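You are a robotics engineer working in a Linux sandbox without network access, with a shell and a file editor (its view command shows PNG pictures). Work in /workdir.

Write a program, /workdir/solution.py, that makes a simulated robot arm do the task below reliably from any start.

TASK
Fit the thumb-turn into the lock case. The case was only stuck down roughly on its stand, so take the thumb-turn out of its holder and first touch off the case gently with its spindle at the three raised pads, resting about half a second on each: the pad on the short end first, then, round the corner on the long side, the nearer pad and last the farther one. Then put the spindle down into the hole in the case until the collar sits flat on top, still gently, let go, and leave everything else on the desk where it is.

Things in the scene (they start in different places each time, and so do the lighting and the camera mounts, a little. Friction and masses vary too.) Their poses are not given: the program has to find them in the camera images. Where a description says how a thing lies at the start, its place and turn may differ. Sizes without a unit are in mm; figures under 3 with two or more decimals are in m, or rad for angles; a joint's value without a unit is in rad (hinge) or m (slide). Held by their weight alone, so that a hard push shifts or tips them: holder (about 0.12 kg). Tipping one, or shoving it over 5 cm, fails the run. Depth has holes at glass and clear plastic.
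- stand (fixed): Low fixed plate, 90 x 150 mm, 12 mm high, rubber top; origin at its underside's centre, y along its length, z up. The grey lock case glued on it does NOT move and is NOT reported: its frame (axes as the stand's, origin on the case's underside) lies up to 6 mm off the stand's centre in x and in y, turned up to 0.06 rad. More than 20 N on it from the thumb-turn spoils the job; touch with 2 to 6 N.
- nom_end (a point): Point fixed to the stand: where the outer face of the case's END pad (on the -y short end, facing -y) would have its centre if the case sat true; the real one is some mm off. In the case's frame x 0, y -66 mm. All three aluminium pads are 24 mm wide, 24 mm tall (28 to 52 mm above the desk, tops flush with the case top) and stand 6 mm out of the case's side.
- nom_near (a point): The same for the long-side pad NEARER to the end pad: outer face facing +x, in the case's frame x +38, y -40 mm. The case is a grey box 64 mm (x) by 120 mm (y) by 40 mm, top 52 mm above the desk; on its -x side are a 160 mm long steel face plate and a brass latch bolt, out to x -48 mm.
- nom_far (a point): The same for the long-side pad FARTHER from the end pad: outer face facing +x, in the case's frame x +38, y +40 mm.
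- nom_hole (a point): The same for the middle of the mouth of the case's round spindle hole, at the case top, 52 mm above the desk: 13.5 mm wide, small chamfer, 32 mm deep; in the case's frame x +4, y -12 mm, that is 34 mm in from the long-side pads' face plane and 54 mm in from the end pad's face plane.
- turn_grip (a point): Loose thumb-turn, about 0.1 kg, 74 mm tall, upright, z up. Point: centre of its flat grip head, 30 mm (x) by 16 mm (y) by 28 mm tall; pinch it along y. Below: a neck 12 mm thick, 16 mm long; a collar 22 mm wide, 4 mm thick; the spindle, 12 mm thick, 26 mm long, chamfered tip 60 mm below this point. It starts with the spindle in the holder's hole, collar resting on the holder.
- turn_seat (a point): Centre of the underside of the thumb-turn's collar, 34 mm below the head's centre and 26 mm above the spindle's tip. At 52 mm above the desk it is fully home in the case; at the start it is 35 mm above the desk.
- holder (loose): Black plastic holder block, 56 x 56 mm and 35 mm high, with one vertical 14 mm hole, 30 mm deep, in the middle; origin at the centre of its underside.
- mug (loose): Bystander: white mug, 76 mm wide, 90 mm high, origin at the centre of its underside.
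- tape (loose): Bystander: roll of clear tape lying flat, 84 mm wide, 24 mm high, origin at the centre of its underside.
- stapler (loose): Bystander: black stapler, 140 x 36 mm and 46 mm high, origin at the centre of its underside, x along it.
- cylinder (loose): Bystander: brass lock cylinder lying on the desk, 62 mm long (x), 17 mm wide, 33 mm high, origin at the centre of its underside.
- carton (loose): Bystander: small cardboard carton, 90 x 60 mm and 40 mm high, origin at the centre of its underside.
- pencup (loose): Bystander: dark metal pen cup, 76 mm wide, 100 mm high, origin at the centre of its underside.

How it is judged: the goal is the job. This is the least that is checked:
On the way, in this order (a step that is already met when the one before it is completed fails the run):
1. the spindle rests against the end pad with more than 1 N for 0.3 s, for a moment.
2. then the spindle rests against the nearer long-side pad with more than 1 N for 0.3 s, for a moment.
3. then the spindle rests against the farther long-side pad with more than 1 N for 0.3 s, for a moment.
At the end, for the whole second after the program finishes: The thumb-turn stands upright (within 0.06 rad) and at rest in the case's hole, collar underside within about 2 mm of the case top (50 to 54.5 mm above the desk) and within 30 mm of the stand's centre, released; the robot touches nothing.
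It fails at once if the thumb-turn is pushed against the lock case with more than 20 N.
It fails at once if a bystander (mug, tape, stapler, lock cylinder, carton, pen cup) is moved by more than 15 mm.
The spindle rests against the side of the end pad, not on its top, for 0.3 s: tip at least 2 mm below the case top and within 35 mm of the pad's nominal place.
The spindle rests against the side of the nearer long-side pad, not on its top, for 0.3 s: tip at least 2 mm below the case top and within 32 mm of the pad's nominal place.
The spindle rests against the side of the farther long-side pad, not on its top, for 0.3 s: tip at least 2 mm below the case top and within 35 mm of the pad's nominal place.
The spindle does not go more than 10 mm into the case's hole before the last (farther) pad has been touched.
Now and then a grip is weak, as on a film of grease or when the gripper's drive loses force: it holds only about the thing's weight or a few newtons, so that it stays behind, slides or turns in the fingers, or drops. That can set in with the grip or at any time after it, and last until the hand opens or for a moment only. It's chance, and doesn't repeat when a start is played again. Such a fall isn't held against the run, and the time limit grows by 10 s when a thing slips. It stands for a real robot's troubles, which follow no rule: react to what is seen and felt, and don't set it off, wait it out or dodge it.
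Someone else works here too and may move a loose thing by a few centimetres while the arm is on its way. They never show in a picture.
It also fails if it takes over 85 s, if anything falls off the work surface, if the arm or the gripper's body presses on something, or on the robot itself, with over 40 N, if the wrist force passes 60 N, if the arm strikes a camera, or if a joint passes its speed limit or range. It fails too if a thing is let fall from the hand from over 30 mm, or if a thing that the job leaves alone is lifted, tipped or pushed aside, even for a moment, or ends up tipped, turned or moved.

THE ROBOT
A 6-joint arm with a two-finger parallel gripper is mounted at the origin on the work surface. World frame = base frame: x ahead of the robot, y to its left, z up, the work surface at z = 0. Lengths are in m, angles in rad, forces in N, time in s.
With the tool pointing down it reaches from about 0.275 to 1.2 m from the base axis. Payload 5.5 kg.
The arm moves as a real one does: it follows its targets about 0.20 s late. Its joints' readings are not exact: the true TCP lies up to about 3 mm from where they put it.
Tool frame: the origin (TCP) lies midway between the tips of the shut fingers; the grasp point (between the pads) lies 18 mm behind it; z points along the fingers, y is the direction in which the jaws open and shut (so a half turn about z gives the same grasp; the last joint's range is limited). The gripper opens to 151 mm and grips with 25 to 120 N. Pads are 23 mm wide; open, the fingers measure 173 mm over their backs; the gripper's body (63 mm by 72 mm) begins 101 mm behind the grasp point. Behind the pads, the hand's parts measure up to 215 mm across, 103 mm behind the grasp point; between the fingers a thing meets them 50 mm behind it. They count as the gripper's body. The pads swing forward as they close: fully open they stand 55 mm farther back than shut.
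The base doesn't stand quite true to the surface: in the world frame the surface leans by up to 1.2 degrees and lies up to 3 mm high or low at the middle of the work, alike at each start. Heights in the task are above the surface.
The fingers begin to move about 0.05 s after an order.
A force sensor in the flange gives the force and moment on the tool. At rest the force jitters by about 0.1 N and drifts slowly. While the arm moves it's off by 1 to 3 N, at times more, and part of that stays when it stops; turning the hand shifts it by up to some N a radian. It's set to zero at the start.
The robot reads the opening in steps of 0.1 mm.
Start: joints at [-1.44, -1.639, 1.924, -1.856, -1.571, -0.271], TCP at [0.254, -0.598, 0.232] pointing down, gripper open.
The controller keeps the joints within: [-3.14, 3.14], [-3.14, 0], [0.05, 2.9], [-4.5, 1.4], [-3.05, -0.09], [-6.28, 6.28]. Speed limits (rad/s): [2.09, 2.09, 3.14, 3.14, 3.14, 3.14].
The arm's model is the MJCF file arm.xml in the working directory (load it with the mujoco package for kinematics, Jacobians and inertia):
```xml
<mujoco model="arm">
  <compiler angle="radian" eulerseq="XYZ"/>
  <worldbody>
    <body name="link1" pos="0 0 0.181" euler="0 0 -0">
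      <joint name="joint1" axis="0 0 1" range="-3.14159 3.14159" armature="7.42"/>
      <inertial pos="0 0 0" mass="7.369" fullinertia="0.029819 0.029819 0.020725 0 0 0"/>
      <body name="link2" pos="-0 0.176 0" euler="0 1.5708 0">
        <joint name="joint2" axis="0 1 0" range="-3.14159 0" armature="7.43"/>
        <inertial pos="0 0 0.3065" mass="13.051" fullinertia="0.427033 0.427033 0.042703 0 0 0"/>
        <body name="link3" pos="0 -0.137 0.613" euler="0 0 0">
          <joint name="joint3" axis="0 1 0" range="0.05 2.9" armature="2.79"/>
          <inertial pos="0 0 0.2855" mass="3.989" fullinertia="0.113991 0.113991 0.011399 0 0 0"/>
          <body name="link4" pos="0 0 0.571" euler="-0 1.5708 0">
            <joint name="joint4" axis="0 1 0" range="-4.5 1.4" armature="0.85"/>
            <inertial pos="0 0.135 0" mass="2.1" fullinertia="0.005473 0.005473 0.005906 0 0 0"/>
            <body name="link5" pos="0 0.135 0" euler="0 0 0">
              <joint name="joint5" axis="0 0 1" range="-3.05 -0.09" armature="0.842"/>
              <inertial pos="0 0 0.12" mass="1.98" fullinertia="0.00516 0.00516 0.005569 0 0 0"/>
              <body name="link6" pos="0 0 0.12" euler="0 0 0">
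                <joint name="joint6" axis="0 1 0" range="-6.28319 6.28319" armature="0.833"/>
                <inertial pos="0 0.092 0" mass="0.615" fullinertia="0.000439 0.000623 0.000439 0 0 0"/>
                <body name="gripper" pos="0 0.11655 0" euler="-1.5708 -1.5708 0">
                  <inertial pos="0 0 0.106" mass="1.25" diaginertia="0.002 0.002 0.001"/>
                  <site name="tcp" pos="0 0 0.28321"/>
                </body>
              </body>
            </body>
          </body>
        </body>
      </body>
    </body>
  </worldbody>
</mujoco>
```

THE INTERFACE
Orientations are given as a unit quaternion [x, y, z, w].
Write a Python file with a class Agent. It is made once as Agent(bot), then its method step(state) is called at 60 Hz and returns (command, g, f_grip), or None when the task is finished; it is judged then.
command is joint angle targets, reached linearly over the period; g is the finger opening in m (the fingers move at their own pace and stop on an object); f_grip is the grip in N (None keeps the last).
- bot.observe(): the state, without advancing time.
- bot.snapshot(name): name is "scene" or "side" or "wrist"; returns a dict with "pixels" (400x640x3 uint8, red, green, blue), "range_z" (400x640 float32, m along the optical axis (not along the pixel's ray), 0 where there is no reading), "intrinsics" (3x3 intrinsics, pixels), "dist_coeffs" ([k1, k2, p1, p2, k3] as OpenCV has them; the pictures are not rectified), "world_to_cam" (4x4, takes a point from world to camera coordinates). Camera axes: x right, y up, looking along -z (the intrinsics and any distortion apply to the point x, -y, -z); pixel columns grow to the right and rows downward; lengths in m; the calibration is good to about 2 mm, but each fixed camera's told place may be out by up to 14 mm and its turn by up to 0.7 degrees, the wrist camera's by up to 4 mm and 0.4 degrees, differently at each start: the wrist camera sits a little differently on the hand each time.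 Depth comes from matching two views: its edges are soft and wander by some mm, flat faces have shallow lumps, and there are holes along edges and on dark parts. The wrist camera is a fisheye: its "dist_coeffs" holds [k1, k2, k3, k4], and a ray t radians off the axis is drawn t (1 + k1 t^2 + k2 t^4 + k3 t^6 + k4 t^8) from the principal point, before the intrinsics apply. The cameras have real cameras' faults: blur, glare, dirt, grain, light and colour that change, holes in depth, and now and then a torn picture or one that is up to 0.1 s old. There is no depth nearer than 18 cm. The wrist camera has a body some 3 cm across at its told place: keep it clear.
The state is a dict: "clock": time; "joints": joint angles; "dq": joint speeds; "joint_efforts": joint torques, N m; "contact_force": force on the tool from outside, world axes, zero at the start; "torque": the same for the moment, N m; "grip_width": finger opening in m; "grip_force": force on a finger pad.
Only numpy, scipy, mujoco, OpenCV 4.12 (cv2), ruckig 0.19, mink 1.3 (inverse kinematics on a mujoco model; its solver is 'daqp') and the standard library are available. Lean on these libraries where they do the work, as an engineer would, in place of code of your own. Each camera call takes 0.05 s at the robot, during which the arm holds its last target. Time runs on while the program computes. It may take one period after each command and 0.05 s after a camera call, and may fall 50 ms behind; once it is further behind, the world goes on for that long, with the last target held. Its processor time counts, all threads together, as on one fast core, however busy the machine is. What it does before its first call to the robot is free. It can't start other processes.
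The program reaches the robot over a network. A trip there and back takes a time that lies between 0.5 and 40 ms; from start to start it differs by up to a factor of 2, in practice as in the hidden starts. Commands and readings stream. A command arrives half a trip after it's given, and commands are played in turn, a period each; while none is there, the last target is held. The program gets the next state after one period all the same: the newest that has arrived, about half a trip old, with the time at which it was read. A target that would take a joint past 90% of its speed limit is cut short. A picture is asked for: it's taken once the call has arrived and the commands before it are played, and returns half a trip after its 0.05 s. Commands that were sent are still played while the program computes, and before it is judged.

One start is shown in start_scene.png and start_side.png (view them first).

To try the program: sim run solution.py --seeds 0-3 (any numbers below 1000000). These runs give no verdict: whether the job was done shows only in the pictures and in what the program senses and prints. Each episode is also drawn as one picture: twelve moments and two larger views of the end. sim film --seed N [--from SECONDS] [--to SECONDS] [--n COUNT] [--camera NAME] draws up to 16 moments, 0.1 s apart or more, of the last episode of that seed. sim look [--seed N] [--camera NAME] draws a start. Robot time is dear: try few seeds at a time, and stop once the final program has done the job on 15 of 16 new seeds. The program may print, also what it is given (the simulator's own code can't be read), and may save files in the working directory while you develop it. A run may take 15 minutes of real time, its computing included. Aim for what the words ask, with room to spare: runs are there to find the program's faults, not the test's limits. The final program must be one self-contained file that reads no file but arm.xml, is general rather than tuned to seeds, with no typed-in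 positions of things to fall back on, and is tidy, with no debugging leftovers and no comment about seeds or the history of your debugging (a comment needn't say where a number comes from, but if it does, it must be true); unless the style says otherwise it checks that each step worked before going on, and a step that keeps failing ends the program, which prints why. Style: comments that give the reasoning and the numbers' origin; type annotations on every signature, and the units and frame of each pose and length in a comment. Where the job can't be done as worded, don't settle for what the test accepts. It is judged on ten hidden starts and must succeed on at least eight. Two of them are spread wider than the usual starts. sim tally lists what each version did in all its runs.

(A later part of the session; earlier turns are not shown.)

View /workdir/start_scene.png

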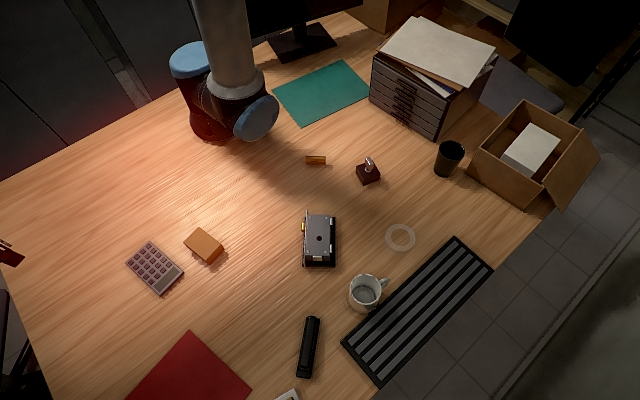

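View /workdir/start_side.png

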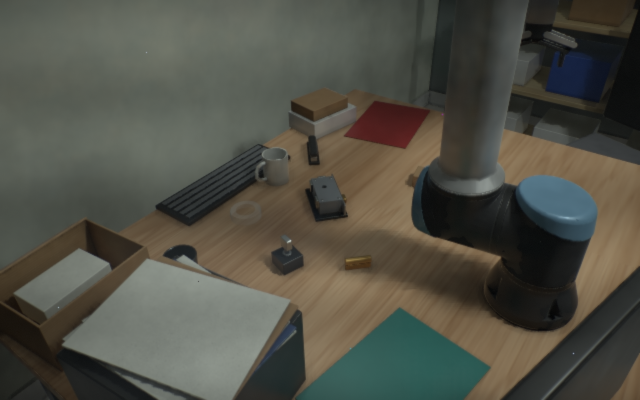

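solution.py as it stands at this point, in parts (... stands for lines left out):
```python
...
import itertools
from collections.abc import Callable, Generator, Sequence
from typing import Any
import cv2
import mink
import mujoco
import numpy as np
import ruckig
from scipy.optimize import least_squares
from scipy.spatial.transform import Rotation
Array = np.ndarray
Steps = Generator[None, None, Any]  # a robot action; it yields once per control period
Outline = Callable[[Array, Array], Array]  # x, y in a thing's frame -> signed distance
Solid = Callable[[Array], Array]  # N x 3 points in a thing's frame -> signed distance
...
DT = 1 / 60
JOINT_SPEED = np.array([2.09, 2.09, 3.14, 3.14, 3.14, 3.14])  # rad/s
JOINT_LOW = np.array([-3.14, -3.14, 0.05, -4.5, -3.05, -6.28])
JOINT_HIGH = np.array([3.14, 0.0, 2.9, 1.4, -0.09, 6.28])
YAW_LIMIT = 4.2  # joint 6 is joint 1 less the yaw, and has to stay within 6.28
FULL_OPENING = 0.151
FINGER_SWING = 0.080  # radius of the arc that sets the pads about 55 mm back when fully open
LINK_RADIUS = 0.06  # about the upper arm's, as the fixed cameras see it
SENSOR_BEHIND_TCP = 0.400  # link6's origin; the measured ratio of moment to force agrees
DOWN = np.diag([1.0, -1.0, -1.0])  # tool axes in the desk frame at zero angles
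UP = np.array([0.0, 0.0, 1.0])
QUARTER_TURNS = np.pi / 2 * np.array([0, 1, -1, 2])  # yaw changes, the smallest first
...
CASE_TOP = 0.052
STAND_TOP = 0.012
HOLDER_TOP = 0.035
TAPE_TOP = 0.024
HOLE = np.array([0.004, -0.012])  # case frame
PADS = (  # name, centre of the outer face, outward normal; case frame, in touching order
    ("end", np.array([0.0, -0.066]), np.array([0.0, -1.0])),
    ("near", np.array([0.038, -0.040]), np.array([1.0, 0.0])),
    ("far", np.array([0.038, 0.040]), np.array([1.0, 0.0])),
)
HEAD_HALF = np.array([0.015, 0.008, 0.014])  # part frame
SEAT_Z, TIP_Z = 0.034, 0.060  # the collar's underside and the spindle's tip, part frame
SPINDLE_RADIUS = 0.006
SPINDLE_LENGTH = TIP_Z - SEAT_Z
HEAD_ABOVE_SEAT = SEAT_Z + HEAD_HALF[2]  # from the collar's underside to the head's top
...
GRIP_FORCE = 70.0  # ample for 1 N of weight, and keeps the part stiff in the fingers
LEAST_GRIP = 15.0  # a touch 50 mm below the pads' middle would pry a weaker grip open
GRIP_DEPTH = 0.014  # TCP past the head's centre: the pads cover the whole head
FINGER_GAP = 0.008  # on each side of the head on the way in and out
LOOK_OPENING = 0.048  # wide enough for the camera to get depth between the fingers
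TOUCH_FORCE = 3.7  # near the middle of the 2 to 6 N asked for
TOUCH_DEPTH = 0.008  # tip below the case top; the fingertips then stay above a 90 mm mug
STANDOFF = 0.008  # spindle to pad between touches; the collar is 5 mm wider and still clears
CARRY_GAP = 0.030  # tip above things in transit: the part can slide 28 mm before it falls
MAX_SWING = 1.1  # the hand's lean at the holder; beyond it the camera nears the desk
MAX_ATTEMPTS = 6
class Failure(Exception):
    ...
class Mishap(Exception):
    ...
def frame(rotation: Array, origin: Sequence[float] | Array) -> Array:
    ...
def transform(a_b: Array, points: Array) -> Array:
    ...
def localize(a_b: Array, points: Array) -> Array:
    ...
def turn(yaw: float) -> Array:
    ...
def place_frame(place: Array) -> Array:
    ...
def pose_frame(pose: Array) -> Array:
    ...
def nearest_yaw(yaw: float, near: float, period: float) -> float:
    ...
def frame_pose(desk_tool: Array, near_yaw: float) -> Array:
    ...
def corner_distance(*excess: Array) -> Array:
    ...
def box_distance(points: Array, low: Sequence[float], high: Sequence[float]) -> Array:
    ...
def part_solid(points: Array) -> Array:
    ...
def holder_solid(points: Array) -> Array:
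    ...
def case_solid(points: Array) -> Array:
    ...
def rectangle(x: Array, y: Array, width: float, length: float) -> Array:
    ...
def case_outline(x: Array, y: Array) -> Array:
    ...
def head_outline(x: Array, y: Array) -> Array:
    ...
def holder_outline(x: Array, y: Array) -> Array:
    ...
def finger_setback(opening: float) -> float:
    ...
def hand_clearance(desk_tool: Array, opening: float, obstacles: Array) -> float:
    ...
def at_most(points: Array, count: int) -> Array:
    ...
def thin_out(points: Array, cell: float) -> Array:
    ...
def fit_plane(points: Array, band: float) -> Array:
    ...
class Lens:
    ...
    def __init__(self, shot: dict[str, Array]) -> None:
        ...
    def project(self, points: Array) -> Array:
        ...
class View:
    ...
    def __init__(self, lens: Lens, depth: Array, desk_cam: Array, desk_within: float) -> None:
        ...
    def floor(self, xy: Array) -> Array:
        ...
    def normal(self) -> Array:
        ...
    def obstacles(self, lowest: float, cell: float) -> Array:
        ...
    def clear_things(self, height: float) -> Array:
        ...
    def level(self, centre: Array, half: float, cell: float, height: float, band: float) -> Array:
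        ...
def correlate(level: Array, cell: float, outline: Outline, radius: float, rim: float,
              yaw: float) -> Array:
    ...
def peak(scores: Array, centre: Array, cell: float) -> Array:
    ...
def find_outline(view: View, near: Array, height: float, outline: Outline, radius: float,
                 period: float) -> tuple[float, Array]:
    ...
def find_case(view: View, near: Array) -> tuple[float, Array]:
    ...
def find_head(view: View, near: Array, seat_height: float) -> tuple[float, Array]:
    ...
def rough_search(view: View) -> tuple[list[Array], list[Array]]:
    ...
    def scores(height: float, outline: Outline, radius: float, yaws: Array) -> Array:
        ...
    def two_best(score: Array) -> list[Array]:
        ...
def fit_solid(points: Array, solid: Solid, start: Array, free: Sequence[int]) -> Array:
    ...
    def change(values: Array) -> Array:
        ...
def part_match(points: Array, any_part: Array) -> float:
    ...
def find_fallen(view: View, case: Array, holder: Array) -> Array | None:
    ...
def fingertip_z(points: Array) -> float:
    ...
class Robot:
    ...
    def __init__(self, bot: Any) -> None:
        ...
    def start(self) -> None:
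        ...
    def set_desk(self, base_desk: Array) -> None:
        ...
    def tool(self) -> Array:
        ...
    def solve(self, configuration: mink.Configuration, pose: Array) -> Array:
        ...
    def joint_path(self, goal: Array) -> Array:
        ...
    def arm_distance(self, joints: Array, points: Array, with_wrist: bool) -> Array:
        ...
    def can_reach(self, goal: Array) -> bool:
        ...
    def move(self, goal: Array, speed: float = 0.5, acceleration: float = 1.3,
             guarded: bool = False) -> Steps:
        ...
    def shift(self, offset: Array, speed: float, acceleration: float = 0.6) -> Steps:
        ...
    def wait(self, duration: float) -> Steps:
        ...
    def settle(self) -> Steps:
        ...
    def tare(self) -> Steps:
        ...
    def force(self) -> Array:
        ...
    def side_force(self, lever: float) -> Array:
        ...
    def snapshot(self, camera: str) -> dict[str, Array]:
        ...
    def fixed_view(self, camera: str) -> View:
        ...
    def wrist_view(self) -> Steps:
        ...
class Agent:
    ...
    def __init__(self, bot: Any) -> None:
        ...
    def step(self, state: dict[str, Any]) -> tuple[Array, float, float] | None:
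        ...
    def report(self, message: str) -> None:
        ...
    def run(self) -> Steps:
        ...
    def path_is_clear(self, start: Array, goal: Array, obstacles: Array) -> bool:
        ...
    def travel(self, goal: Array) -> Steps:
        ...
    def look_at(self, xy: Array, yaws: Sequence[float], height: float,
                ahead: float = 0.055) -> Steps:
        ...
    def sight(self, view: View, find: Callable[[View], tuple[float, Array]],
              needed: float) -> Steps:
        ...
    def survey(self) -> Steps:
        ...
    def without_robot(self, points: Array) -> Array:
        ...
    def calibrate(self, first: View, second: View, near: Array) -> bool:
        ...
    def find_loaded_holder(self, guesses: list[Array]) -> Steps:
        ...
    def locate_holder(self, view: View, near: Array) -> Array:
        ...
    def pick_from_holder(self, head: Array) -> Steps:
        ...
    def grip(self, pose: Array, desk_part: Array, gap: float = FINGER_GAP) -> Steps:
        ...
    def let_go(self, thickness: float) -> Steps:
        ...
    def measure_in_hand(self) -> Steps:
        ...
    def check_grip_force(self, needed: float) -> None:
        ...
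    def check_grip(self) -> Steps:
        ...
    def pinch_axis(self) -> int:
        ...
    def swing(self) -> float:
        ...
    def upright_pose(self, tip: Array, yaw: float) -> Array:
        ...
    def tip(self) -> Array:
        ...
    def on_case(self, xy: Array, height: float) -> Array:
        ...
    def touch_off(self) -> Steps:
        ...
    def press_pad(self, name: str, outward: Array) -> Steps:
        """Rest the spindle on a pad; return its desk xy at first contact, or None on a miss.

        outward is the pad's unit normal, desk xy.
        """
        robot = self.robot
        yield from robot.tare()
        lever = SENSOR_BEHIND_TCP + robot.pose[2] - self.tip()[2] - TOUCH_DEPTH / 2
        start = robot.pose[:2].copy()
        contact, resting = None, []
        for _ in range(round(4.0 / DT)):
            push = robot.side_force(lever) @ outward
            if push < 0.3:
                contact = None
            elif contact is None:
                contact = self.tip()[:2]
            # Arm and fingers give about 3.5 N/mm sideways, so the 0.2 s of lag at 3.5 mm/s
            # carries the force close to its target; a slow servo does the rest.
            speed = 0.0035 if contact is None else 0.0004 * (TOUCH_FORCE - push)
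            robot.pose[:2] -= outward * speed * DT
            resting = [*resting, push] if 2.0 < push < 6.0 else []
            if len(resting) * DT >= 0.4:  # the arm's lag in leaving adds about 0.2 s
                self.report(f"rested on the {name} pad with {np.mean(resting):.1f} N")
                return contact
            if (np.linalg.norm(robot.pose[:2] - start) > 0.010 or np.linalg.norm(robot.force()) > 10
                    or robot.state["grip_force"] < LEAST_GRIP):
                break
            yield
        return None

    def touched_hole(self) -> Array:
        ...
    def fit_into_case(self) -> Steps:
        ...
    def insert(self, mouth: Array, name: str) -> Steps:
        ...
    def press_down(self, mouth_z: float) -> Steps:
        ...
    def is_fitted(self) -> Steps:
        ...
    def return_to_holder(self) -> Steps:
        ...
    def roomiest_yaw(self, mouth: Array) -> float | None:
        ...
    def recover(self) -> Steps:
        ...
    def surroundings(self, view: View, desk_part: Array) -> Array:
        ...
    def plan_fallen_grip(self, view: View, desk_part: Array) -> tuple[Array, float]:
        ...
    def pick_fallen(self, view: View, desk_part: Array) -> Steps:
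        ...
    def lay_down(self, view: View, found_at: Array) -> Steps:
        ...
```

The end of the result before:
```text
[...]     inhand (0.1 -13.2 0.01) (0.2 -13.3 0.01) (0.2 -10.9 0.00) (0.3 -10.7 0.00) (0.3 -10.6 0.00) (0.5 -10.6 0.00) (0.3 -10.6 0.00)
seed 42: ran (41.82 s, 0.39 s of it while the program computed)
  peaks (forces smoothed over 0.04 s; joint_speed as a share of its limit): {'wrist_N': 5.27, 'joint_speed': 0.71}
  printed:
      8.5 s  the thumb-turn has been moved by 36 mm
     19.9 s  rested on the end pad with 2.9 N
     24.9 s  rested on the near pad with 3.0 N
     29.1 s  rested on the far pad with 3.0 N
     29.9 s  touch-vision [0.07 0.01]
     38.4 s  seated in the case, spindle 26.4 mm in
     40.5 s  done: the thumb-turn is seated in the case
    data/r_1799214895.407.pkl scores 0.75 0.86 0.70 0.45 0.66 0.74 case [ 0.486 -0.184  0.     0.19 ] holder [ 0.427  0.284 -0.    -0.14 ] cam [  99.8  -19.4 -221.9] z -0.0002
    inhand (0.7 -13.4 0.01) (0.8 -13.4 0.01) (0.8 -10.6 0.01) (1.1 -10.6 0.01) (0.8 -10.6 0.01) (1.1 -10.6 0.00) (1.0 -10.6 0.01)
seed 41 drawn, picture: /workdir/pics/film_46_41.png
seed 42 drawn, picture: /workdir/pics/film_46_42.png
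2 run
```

```bash
cd /workdir; sed -i 's/else 0.0004 \* (TOUCH_FORCE - push)/else 0.0006 * (TOUCH_FORCE - push)/' solution.py; sim run solution.py --seeds 100-107; sim run solution.py --seeds 108-115
```

```text
seed 100: ran (40.23 s, 0.4 s of it while the program computed)
  peaks (forces smoothed over 0.04 s; joint_speed as a share of its limit): {'wrist_N': 4.64, 'joint_speed': 0.71}
  printed:
     18.2 s  rested on the end pad with 3.3 N
     23.3 s  rested on the near pad with 3.0 N
     27.6 s  rested on the far pad with 3.1 N
     36.8 s  seated in the case, spindle 26.1 mm in
     38.9 s  done: the thumb-turn is seated in the case
seed 101: ran (40.13 s, 0.41 s of it while the program computed)
  peaks (forces smoothed over 0.04 s; joint_speed as a share of its limit): {'wrist_N': 5.0, 'joint_speed': 0.71}
  printed:
     17.9 s  rested on the end pad with 3.1 N
     23.1 s  rested on the near pad with 3.1 N
     27.3 s  rested on the far pad with 3.1 N
     36.8 s  seated in the case, spindle 26.5 mm in
     38.8 s  done: the thumb-turn is seated in the case
seed 102: ran (39.79 s, 0.4 s of it while the program computed)
  peaks (forces smoothed over 0.04 s; joint_speed as a share of its limit): {'wrist_N': 4.99, 'joint_speed': 0.71}
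  printed:
     18.1 s  rested on the end pad with 3.0 N
     23.2 s  rested on the near pad with 3.2 N
     27.4 s  rested on the far pad with 3.2 N
     36.4 s  seated in the case, spindle 25.9 mm in
     38.4 s  done: the thumb-turn is seated in the case
seed 103: ran (40.73 s, 0.41 s of it while the program computed)
  peaks (forces smoothed over 0.04 s; joint_speed as a share of its limit): {'wrist_N': 4.86, 'joint_speed': 0.71}
  printed:
     18.7 s  rested on the end pad with 3.0 N
     23.7 s  rested on the near pad with 3.3 N
     27.9 s  rested on the far pad with 3.4 N
     37.3 s  seated in the case, spindle 26.5 mm in
     39.4 s  done: the thumb-turn is seated in the case
seed 104: ran (39.73 s, 0.41 s of it while the program computed)
  peaks (forces smoothed over 0.04 s; joint_speed as a share of its limit): {'wrist_N': 5.73, 'joint_speed': 0.71}
  printed:
     17.9 s  rested on the end pad with 3.3 N
     22.9 s  rested on the near pad with 3.0 N
     27.1 s  rested on the far pad with 3.0 N
     36.3 s  seated in the case, spindle 26.1 mm in
     38.4 s  done: the thumb-turn is seated in the case
seed 105: ran (39.65 s, 0.42 s of it while the program computed)
  peaks (forces smoothed over 0.04 s; joint_speed as a share of its limit): {'wrist_N': 5.14, 'joint_speed': 0.71}
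  printed:
     18.0 s  rested on the end pad with 3.1 N
     23.2 s  rested on the near pad with 3.1 N
     27.3 s  rested on the far pad with 3.0 N
     36.2 s  seated in the case, spindle 25.7 mm in
     38.3 s  done: the thumb-turn is seated in the case
seed 106: ran (41.3 s, 0.42 s of it while the program computed)
  peaks (forces smoothed over 0.04 s; joint_speed as a share of its limit): {'wrist_N': 5.28, 'joint_speed': 0.71}
  printed:
     19.1 s  rested on the end pad with 3.1 N
     24.2 s  rested on the near pad with 3.0 N
     28.5 s  rested on the far pad with 3.1 N
     37.9 s  seated in the case, spindle 26.3 mm in
     39.9 s  done: the thumb-turn is seated in the case
seed 107: ran (40.39 s, 0.41 s of it while the program computed)
  peaks (forces smoothed over 0.04 s; joint_speed as a share of its limit): {'wrist_N': 5.08, 'joint_speed': 0.71}
  printed:
     18.5 s  rested on the end pad with 3.1 N
     23.6 s  rested on the near pad with 3.1 N
     27.8 s  rested on the far pad with 3.1 N
     37.0 s  seated in the case, spindle 26.1 mm in
     39.0 s  done: the thumb-turn is seated in the case
seed 100 drawn, picture: /workdir/pics/film_54_100.png
seed 101 drawn, picture: /workdir/pics/film_54_101.png
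seed 102 drawn, picture: /workdir/pics/film_54_102.png
seed 103 drawn, picture: /workdir/pics/film_54_103.png
seed 104 drawn, picture: /workdir/pics/film_54_104.png
seed 105 drawn, picture: /workdir/pics/film_54_105.png
seed 106 drawn, picture: /workdir/pics/film_54_106.png
seed 107 drawn, picture: /workdir/pics/film_54_107.png
8 run
seed 108: ran (40.19 s, 0.44 s of it while the program computed)
  peaks (forces smoothed over 0.04 s; joint_speed as a share of its limit): {'wrist_N': 5.6, 'joint_speed': 0.71}
  printed:
     18.1 s  rested on the end pad with 3.2 N
     23.2 s  rested on the near pad with 3.2 N
     27.4 s  rested on the far pad with 3.2 N
     36.8 s  seated in the case, spindle 26.2 mm in
     38.8 s  done: the thumb-turn is seated in the case
seed 109: ran (41.84 s, 0.39 s of it while the program computed)
  peaks (forces smoothed over 0.04 s; joint_speed as a share of its limit): {'wrist_N': 4.27, 'joint_speed': 0.71}
  printed:
     18.4 s  rested on the end pad with 3.4 N
     23.6 s  rested on the near pad with 3.0 N
     28.0 s  rested on the far pad with 3.0 N
     38.4 s  seated in the case, spindle 26.7 mm in
     40.5 s  done: the thumb-turn is seated in the case
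seed 110: ran (40.41 s, 0.4 s of it while the program computed)
  peaks (forces smoothed over 0.04 s; joint_speed as a share of its limit): {'wrist_N': 5.67, 'joint_speed': 0.71}
  printed:
     18.0 s  rested on the end pad with 3.3 N
     23.2 s  rested on the near pad with 3.0 N
     27.6 s  rested on the far pad with 3.1 N
     37.0 s  seated in the case, spindle 26.4 mm in
     39.0 s  done: the thumb-turn is seated in the case
seed 111: ran (40.02 s, 0.4 s of it while the program computed)
  peaks (forces smoothed over 0.04 s; joint_speed as a share of its limit): {'wrist_N': 5.38, 'joint_speed': 0.71}
  printed:
     18.0 s  rested on the end pad with 3.1 N
     23.1 s  rested on the near pad with 3.1 N
     27.3 s  rested on the far pad with 3.1 N
     36.6 s  seated in the case, spindle 26.3 mm in
     38.7 s  done: the thumb-turn is seated in the case
seed 112: ran (40.4 s, 0.42 s of it while the program computed)
  peaks (forces smoothed over 0.04 s; joint_speed as a share of its limit): {'wrist_N': 4.93, 'joint_speed': 0.71}
  printed:
     18.2 s  rested on the end pad with 3.4 N
     23.3 s  rested on the near pad with 3.0 N
     27.7 s  rested on the far pad with 3.0 N
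     37.0 s  seated in the case, spindle 26.3 mm in
     39.0 s  done: the thumb-turn is seated in the case
seed 113: ran (39.91 s, 0.4 s of it while the program computed)
  peaks (forces smoothed over 0.04 s; joint_speed as a share of its limit): {'wrist_N': 5.44, 'joint_speed': 0.71}
  printed:
     18.2 s  rested on the end pad with 3.3 N
     23.3 s  rested on the near pad with 3.0 N
     27.6 s  rested on the far pad with 3.0 N
     36.5 s  seated in the case, spindle 25.7 mm in
     38.5 s  done: the thumb-turn is seated in the case
seed 114: ran (40.44 s, 0.42 s of it while the program computed)
  peaks (forces smoothed over 0.04 s; joint_speed as a share of its limit): {'wrist_N': 4.81, 'joint_speed': 0.71}
  printed:
     18.5 s  rested on the end pad with 3.5 N
     23.5 s  rested on the near pad with 3.0 N
     27.8 s  rested on the far pad with 3.0 N
     37.0 s  seated in the case, spindle 26.1 mm in
     39.1 s  done: the thumb-turn is seated in the case
seed 115: ran (41.06 s, 0.41 s of it while the program computed)
  peaks (forces smoothed over 0.04 s; joint_speed as a share of its limit): {'wrist_N': 4.66, 'joint_speed': 0.71}
  printed:
     18.6 s  rested on the end pad with 3.1 N
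     23.8 s  rested on the near pad with 3.1 N
     28.2 s  rested on the far pad with 3.2 N
     37.7 s  seated in the case, spindle 26.5 mm in
     39.7 s  done: the thumb-turn is seated in the case
seed 108 drawn, picture: /workdir/pics/film_62_108.png
seed 109 drawn, picture: /workdir/pics/film_62_109.png
seed 110 drawn, picture: /workdir/pics/film_62_110.png
seed 111 drawn, picture: /workdir/pics/film_62_111.png
seed 112 drawn, picture: /workdir/pics/film_62_112.png
seed 113 drawn, picture: /workdir/pics/film_62_113.png
seed 114 drawn, picture: /workdir/pics/film_62_114.png
seed 115 drawn, picture: /workdir/pics/film_62_115.png
8 run
```

```bash
cd /workdir; python - <<'E'
import cv2,glob,numpy as np
T=[]
for s in range(100,116):
    im=cv2.imread(glob.glob(f'pics/film_*_{s}.png')[0])
    t=np.hstack([np.vstack([im[0:225,0:300],im[450:675,900:1200]]),im[675:1125,170:430]]);T.append(cv2.resize(t,None,fx=.88,fy=.88,interpolation=cv2.INTER_AREA))
cv2.imwrite('pics/a.png',np.vstack([np.hstack(T[i:i+4]) for i in range(0,16,4)]))
E
sim tally solution.py | tail -8; grep -n -i "seed\|debug\|open(\|pickle" solution.py; python -m pyflakes solution.py 2>&1 | head; rm -rf __pycache__
```

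View /workdir/pics/a.png

```text
version 7, dev/drop.py: 4 runs, on seeds 25-28; peak wrist force 7 N, highest fall 39 mm, largest shift of a thing to be left alone 1 mm
version 8, dev/drop.py: 4 runs, on seeds 25-26,28-29; peak wrist force 6 N, highest fall 38 mm, largest shift of a thing to be left alone 4 mm
version 9, dev/drop.py: 1 runs, on seeds 25; peak wrist force 6 N, highest fall 24 mm, largest shift of a thing to be left alone 1 mm
version 10, dev/drop.py: 2 runs, on seeds 30-31; peak wrist force 6 N, highest fall 27 mm, largest shift of a thing to be left alone 2 mm
version 11, dev/drop.py: 1 runs, on seeds 25; peak wrist force 6 N, highest fall 19 mm, largest shift of a thing to be left alone 0 mm
version 12, dev/full.py: 8 runs, on seeds 40-47; peak wrist force 6 N, highest fall 0 mm, largest shift of a thing to be left alone 2 mm
version 13, dev/mv.py: 2 runs, on seeds 41-42; peak wrist force 5 N, highest fall 0 mm, largest shift of a thing to be left alone 0 mm
version 14, solution.py as it stands: 16 runs, on seeds 100-115; peak wrist force 6 N, highest fall 0 mm, largest shift of a thing to be left alone 0 mm
```

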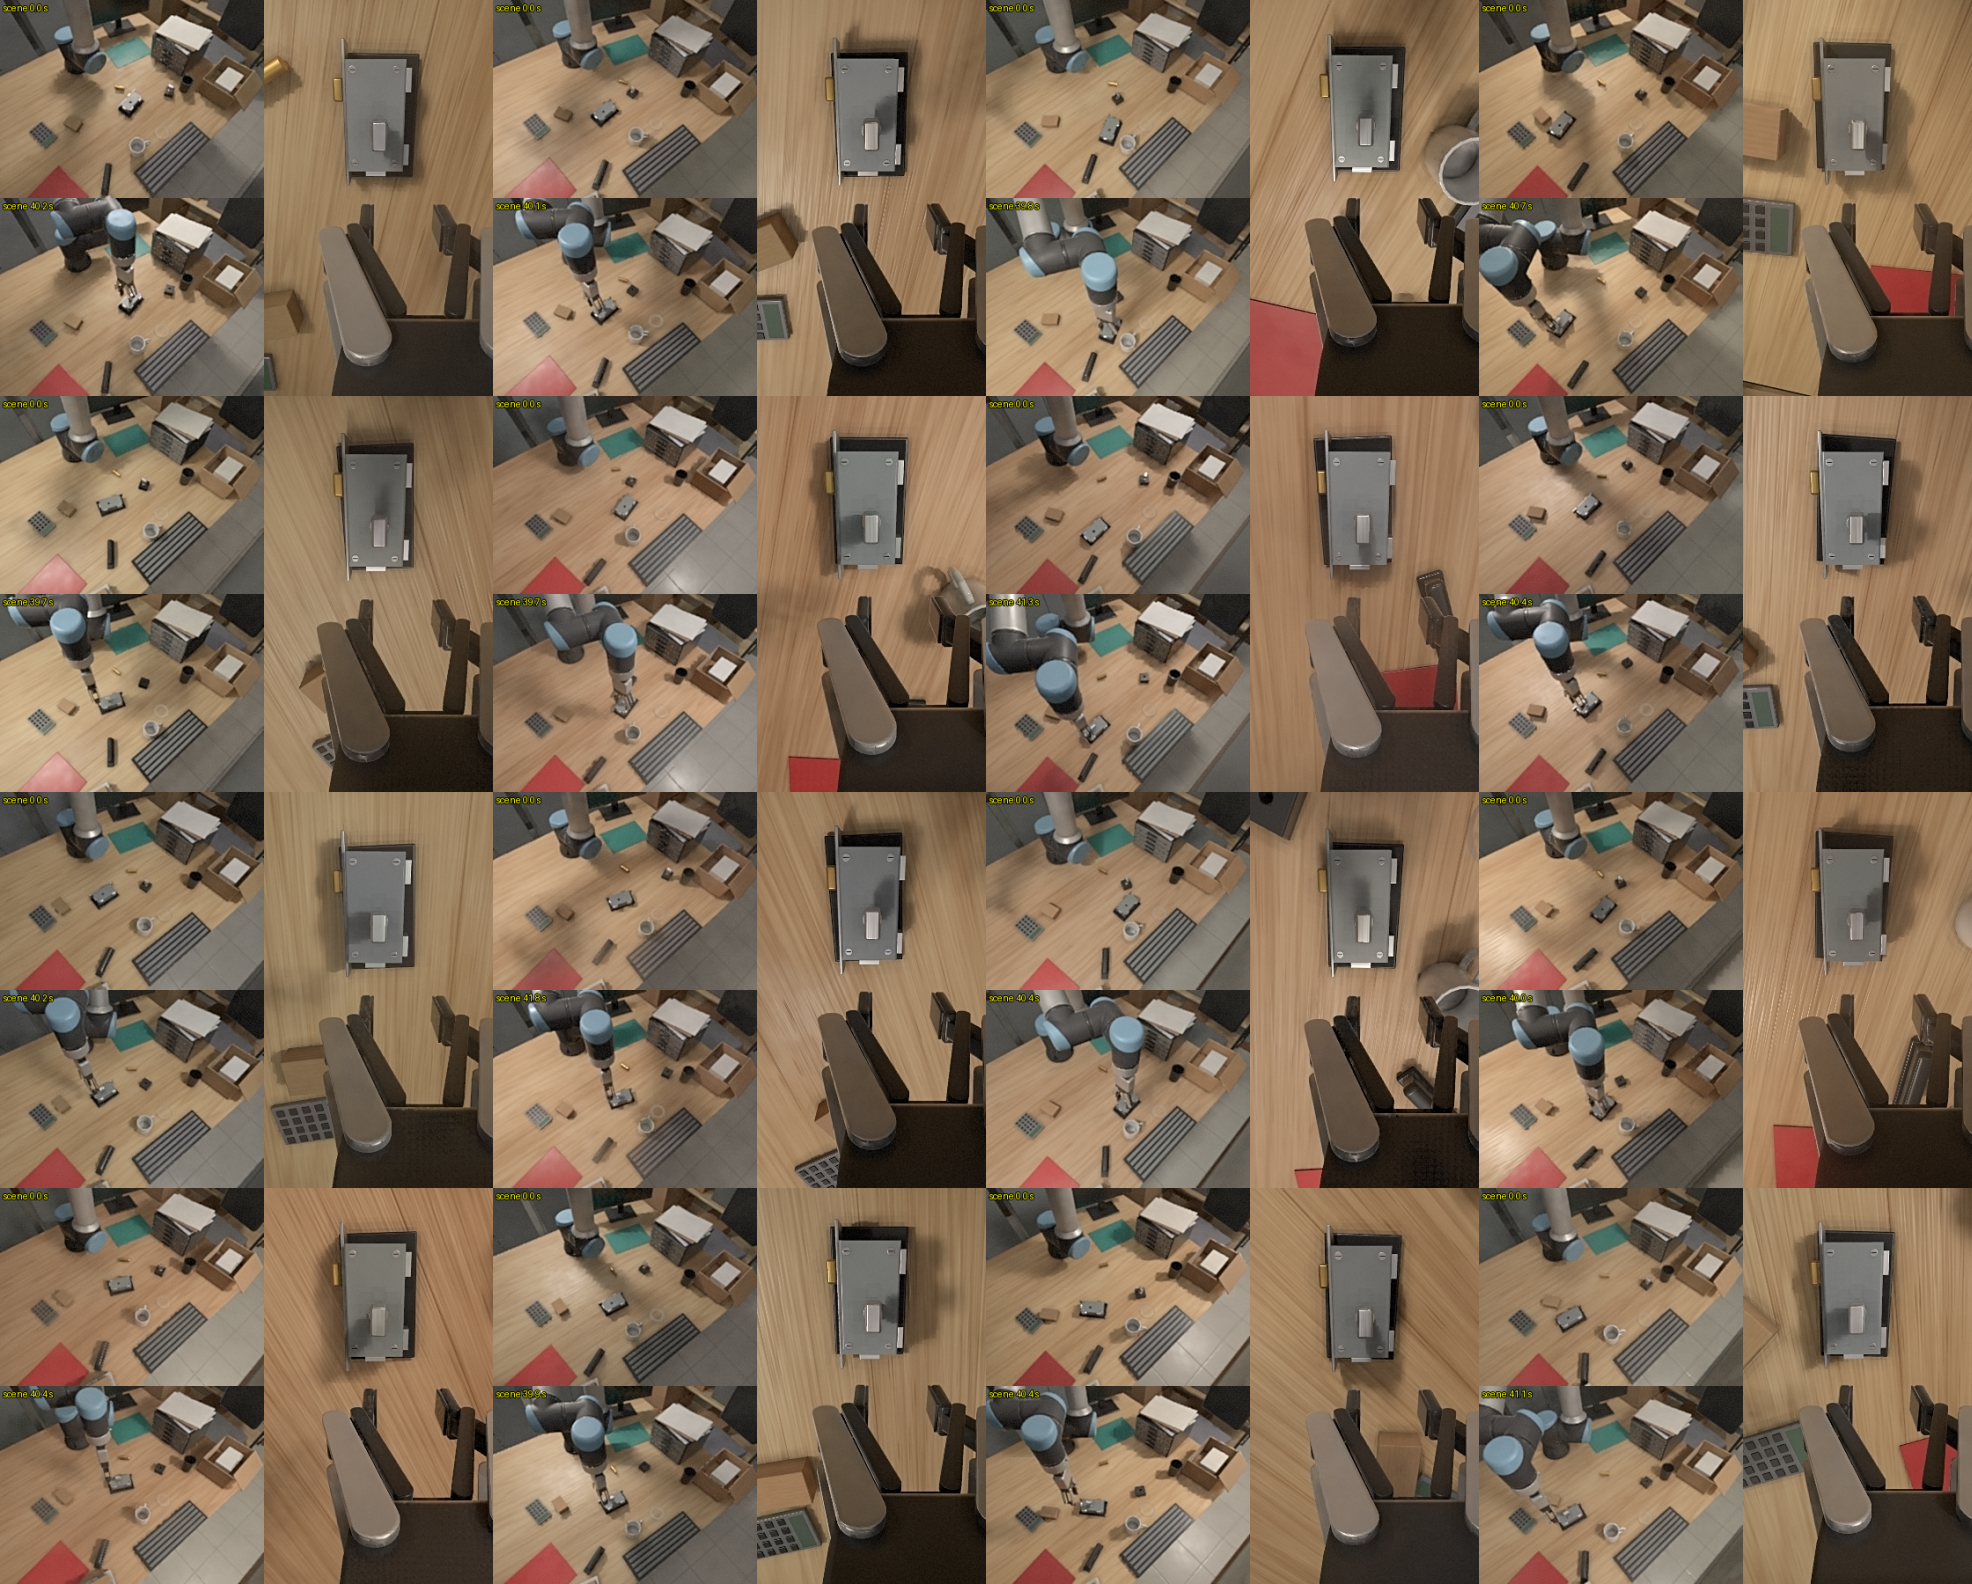

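```bash
cd /workdir; sim tally | head -8; cat > dev/t_off.py <<'E'
import sys,pickle;sys.path.insert(0,'.')
from solution import *
D=pickle.load(open('data/r_1799214514.104.pkl','rb'));S=D['shots']
def agent(a):
    A=Agent(None);R=A.robot;q=np.array([-1.44,-1.639,1.924,-1.856,-1.571,-.271])
    R.state=dict(joints=q,grip_width=.027,grip_force=70,contact_force=np.zeros(3),torque=np.zeros(3),clock=0.);R.commanded.update(q);R.pose=frame_pose(R.tool(),0)
    g=frame_pose(a['tool'],0);R.commanded.update(R.joint_path(g)[-1]);R.pose=g;R.state['joints']=R.commanded.q;R.tool_cam=a['tool_cam'];R.opening=0
    A.obstacles=D['obst'];A.case=a['case'];A.holder=a['holder'];A.tool_part=a['tool_part'];R.lenses['wrist']=Lens(a);R.snapshot=lambda c:a;return A
def play(A,g,n=3000):
    R=A.robot
    for i,_ in zip(range(n),g):
        R.state['joints']=R.solve(R.commanded,R.pose)
        if A.tool_part is None:R.state['grip_width']=R.opening
    return i
a=[a for a in S if 22<a['t']<23][0];v=View(Lens(a),a['range_z'],a['tool']@a['tool_cam'],.018);P=find_fallen(v,a['case'],a['holder']);print(agent(a).plan_fallen_grip(v,P))
b=[a for a in S if 28<a['t']<29][0];A=agent(b);play(A,A.measure_in_hand());print(A.swing(),A.pinch_axis());print(play(A,A.lay_down(v,P)),A.last_held,A.tool_part)
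c=[a for a in S if 40<a['t']<50][1];A=agent(c);print('stored',A.swing());play(A,A.measure_in_hand());print(A.swing(),A.roomiest_yaw(A.holder[:3]+HOLDER_TOP*UP))
A.tool_part=frame(Rotation.from_euler('y',.6).as_matrix()@A.tool_part[:3,:3],(0,0,.008));play(A,A.measure_in_hand());print('from a wrong start',A.swing())
E
python dev/t_off.py; rm -rf __pycache__ data
```

```text
versions 1-2: 9 runs
version 3, dev/cap2.py: 4 runs, on seeds 10-13; peak wrist force 15 N, highest fall 0 mm, largest shift of a thing to be left alone 1 mm
version 4, dev/z.py: 3 runs, on seeds 2,5-6; peak wrist force 14 N, highest fall 0 mm, largest shift of a thing to be left alone 0 mm
version 5, dev/full.py: 4 runs, on seeds 11,20-22; peak wrist force 12 N, highest fall 0 mm, largest shift of a thing to be left alone 0 mm
version 6, dev/drop.py: 4 runs, on seeds 23-26; peak wrist force 6 N, highest fall 33 mm, largest shift of a thing to be left alone 1 mm
version 7, dev/drop.py: 4 runs, on seeds 25-28; peak wrist force 7 N, highest fall 39 mm, largest shift of a thing to be left alone 1 mm
version 8, dev/drop.py: 4 runs, on seeds 25-26,28-29; peak wrist force 6 N, highest fall 38 mm, largest shift of a thing to be left alone 4 mm
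version 9, dev/drop.py: 1 runs, on seeds 25; peak wrist force 6 N, highest fall 24 mm, largest shift of a thing to be left alone 1 mm
(array([ 0.57391156, -0.28626249,  0.01030304,  2.65227596, -0.69837609,
       -0.04179293]), 0.007)
-1.5415900997187726 1
  0.0 s  laying the thumb-turn down the other way round
225 [ 0.5715062  -0.35021703  0.00919876] None
stored 0.8697031891806256
0.6941393990517861 -0.8663505300512617
from a wrong start 0.6941394011351809
```

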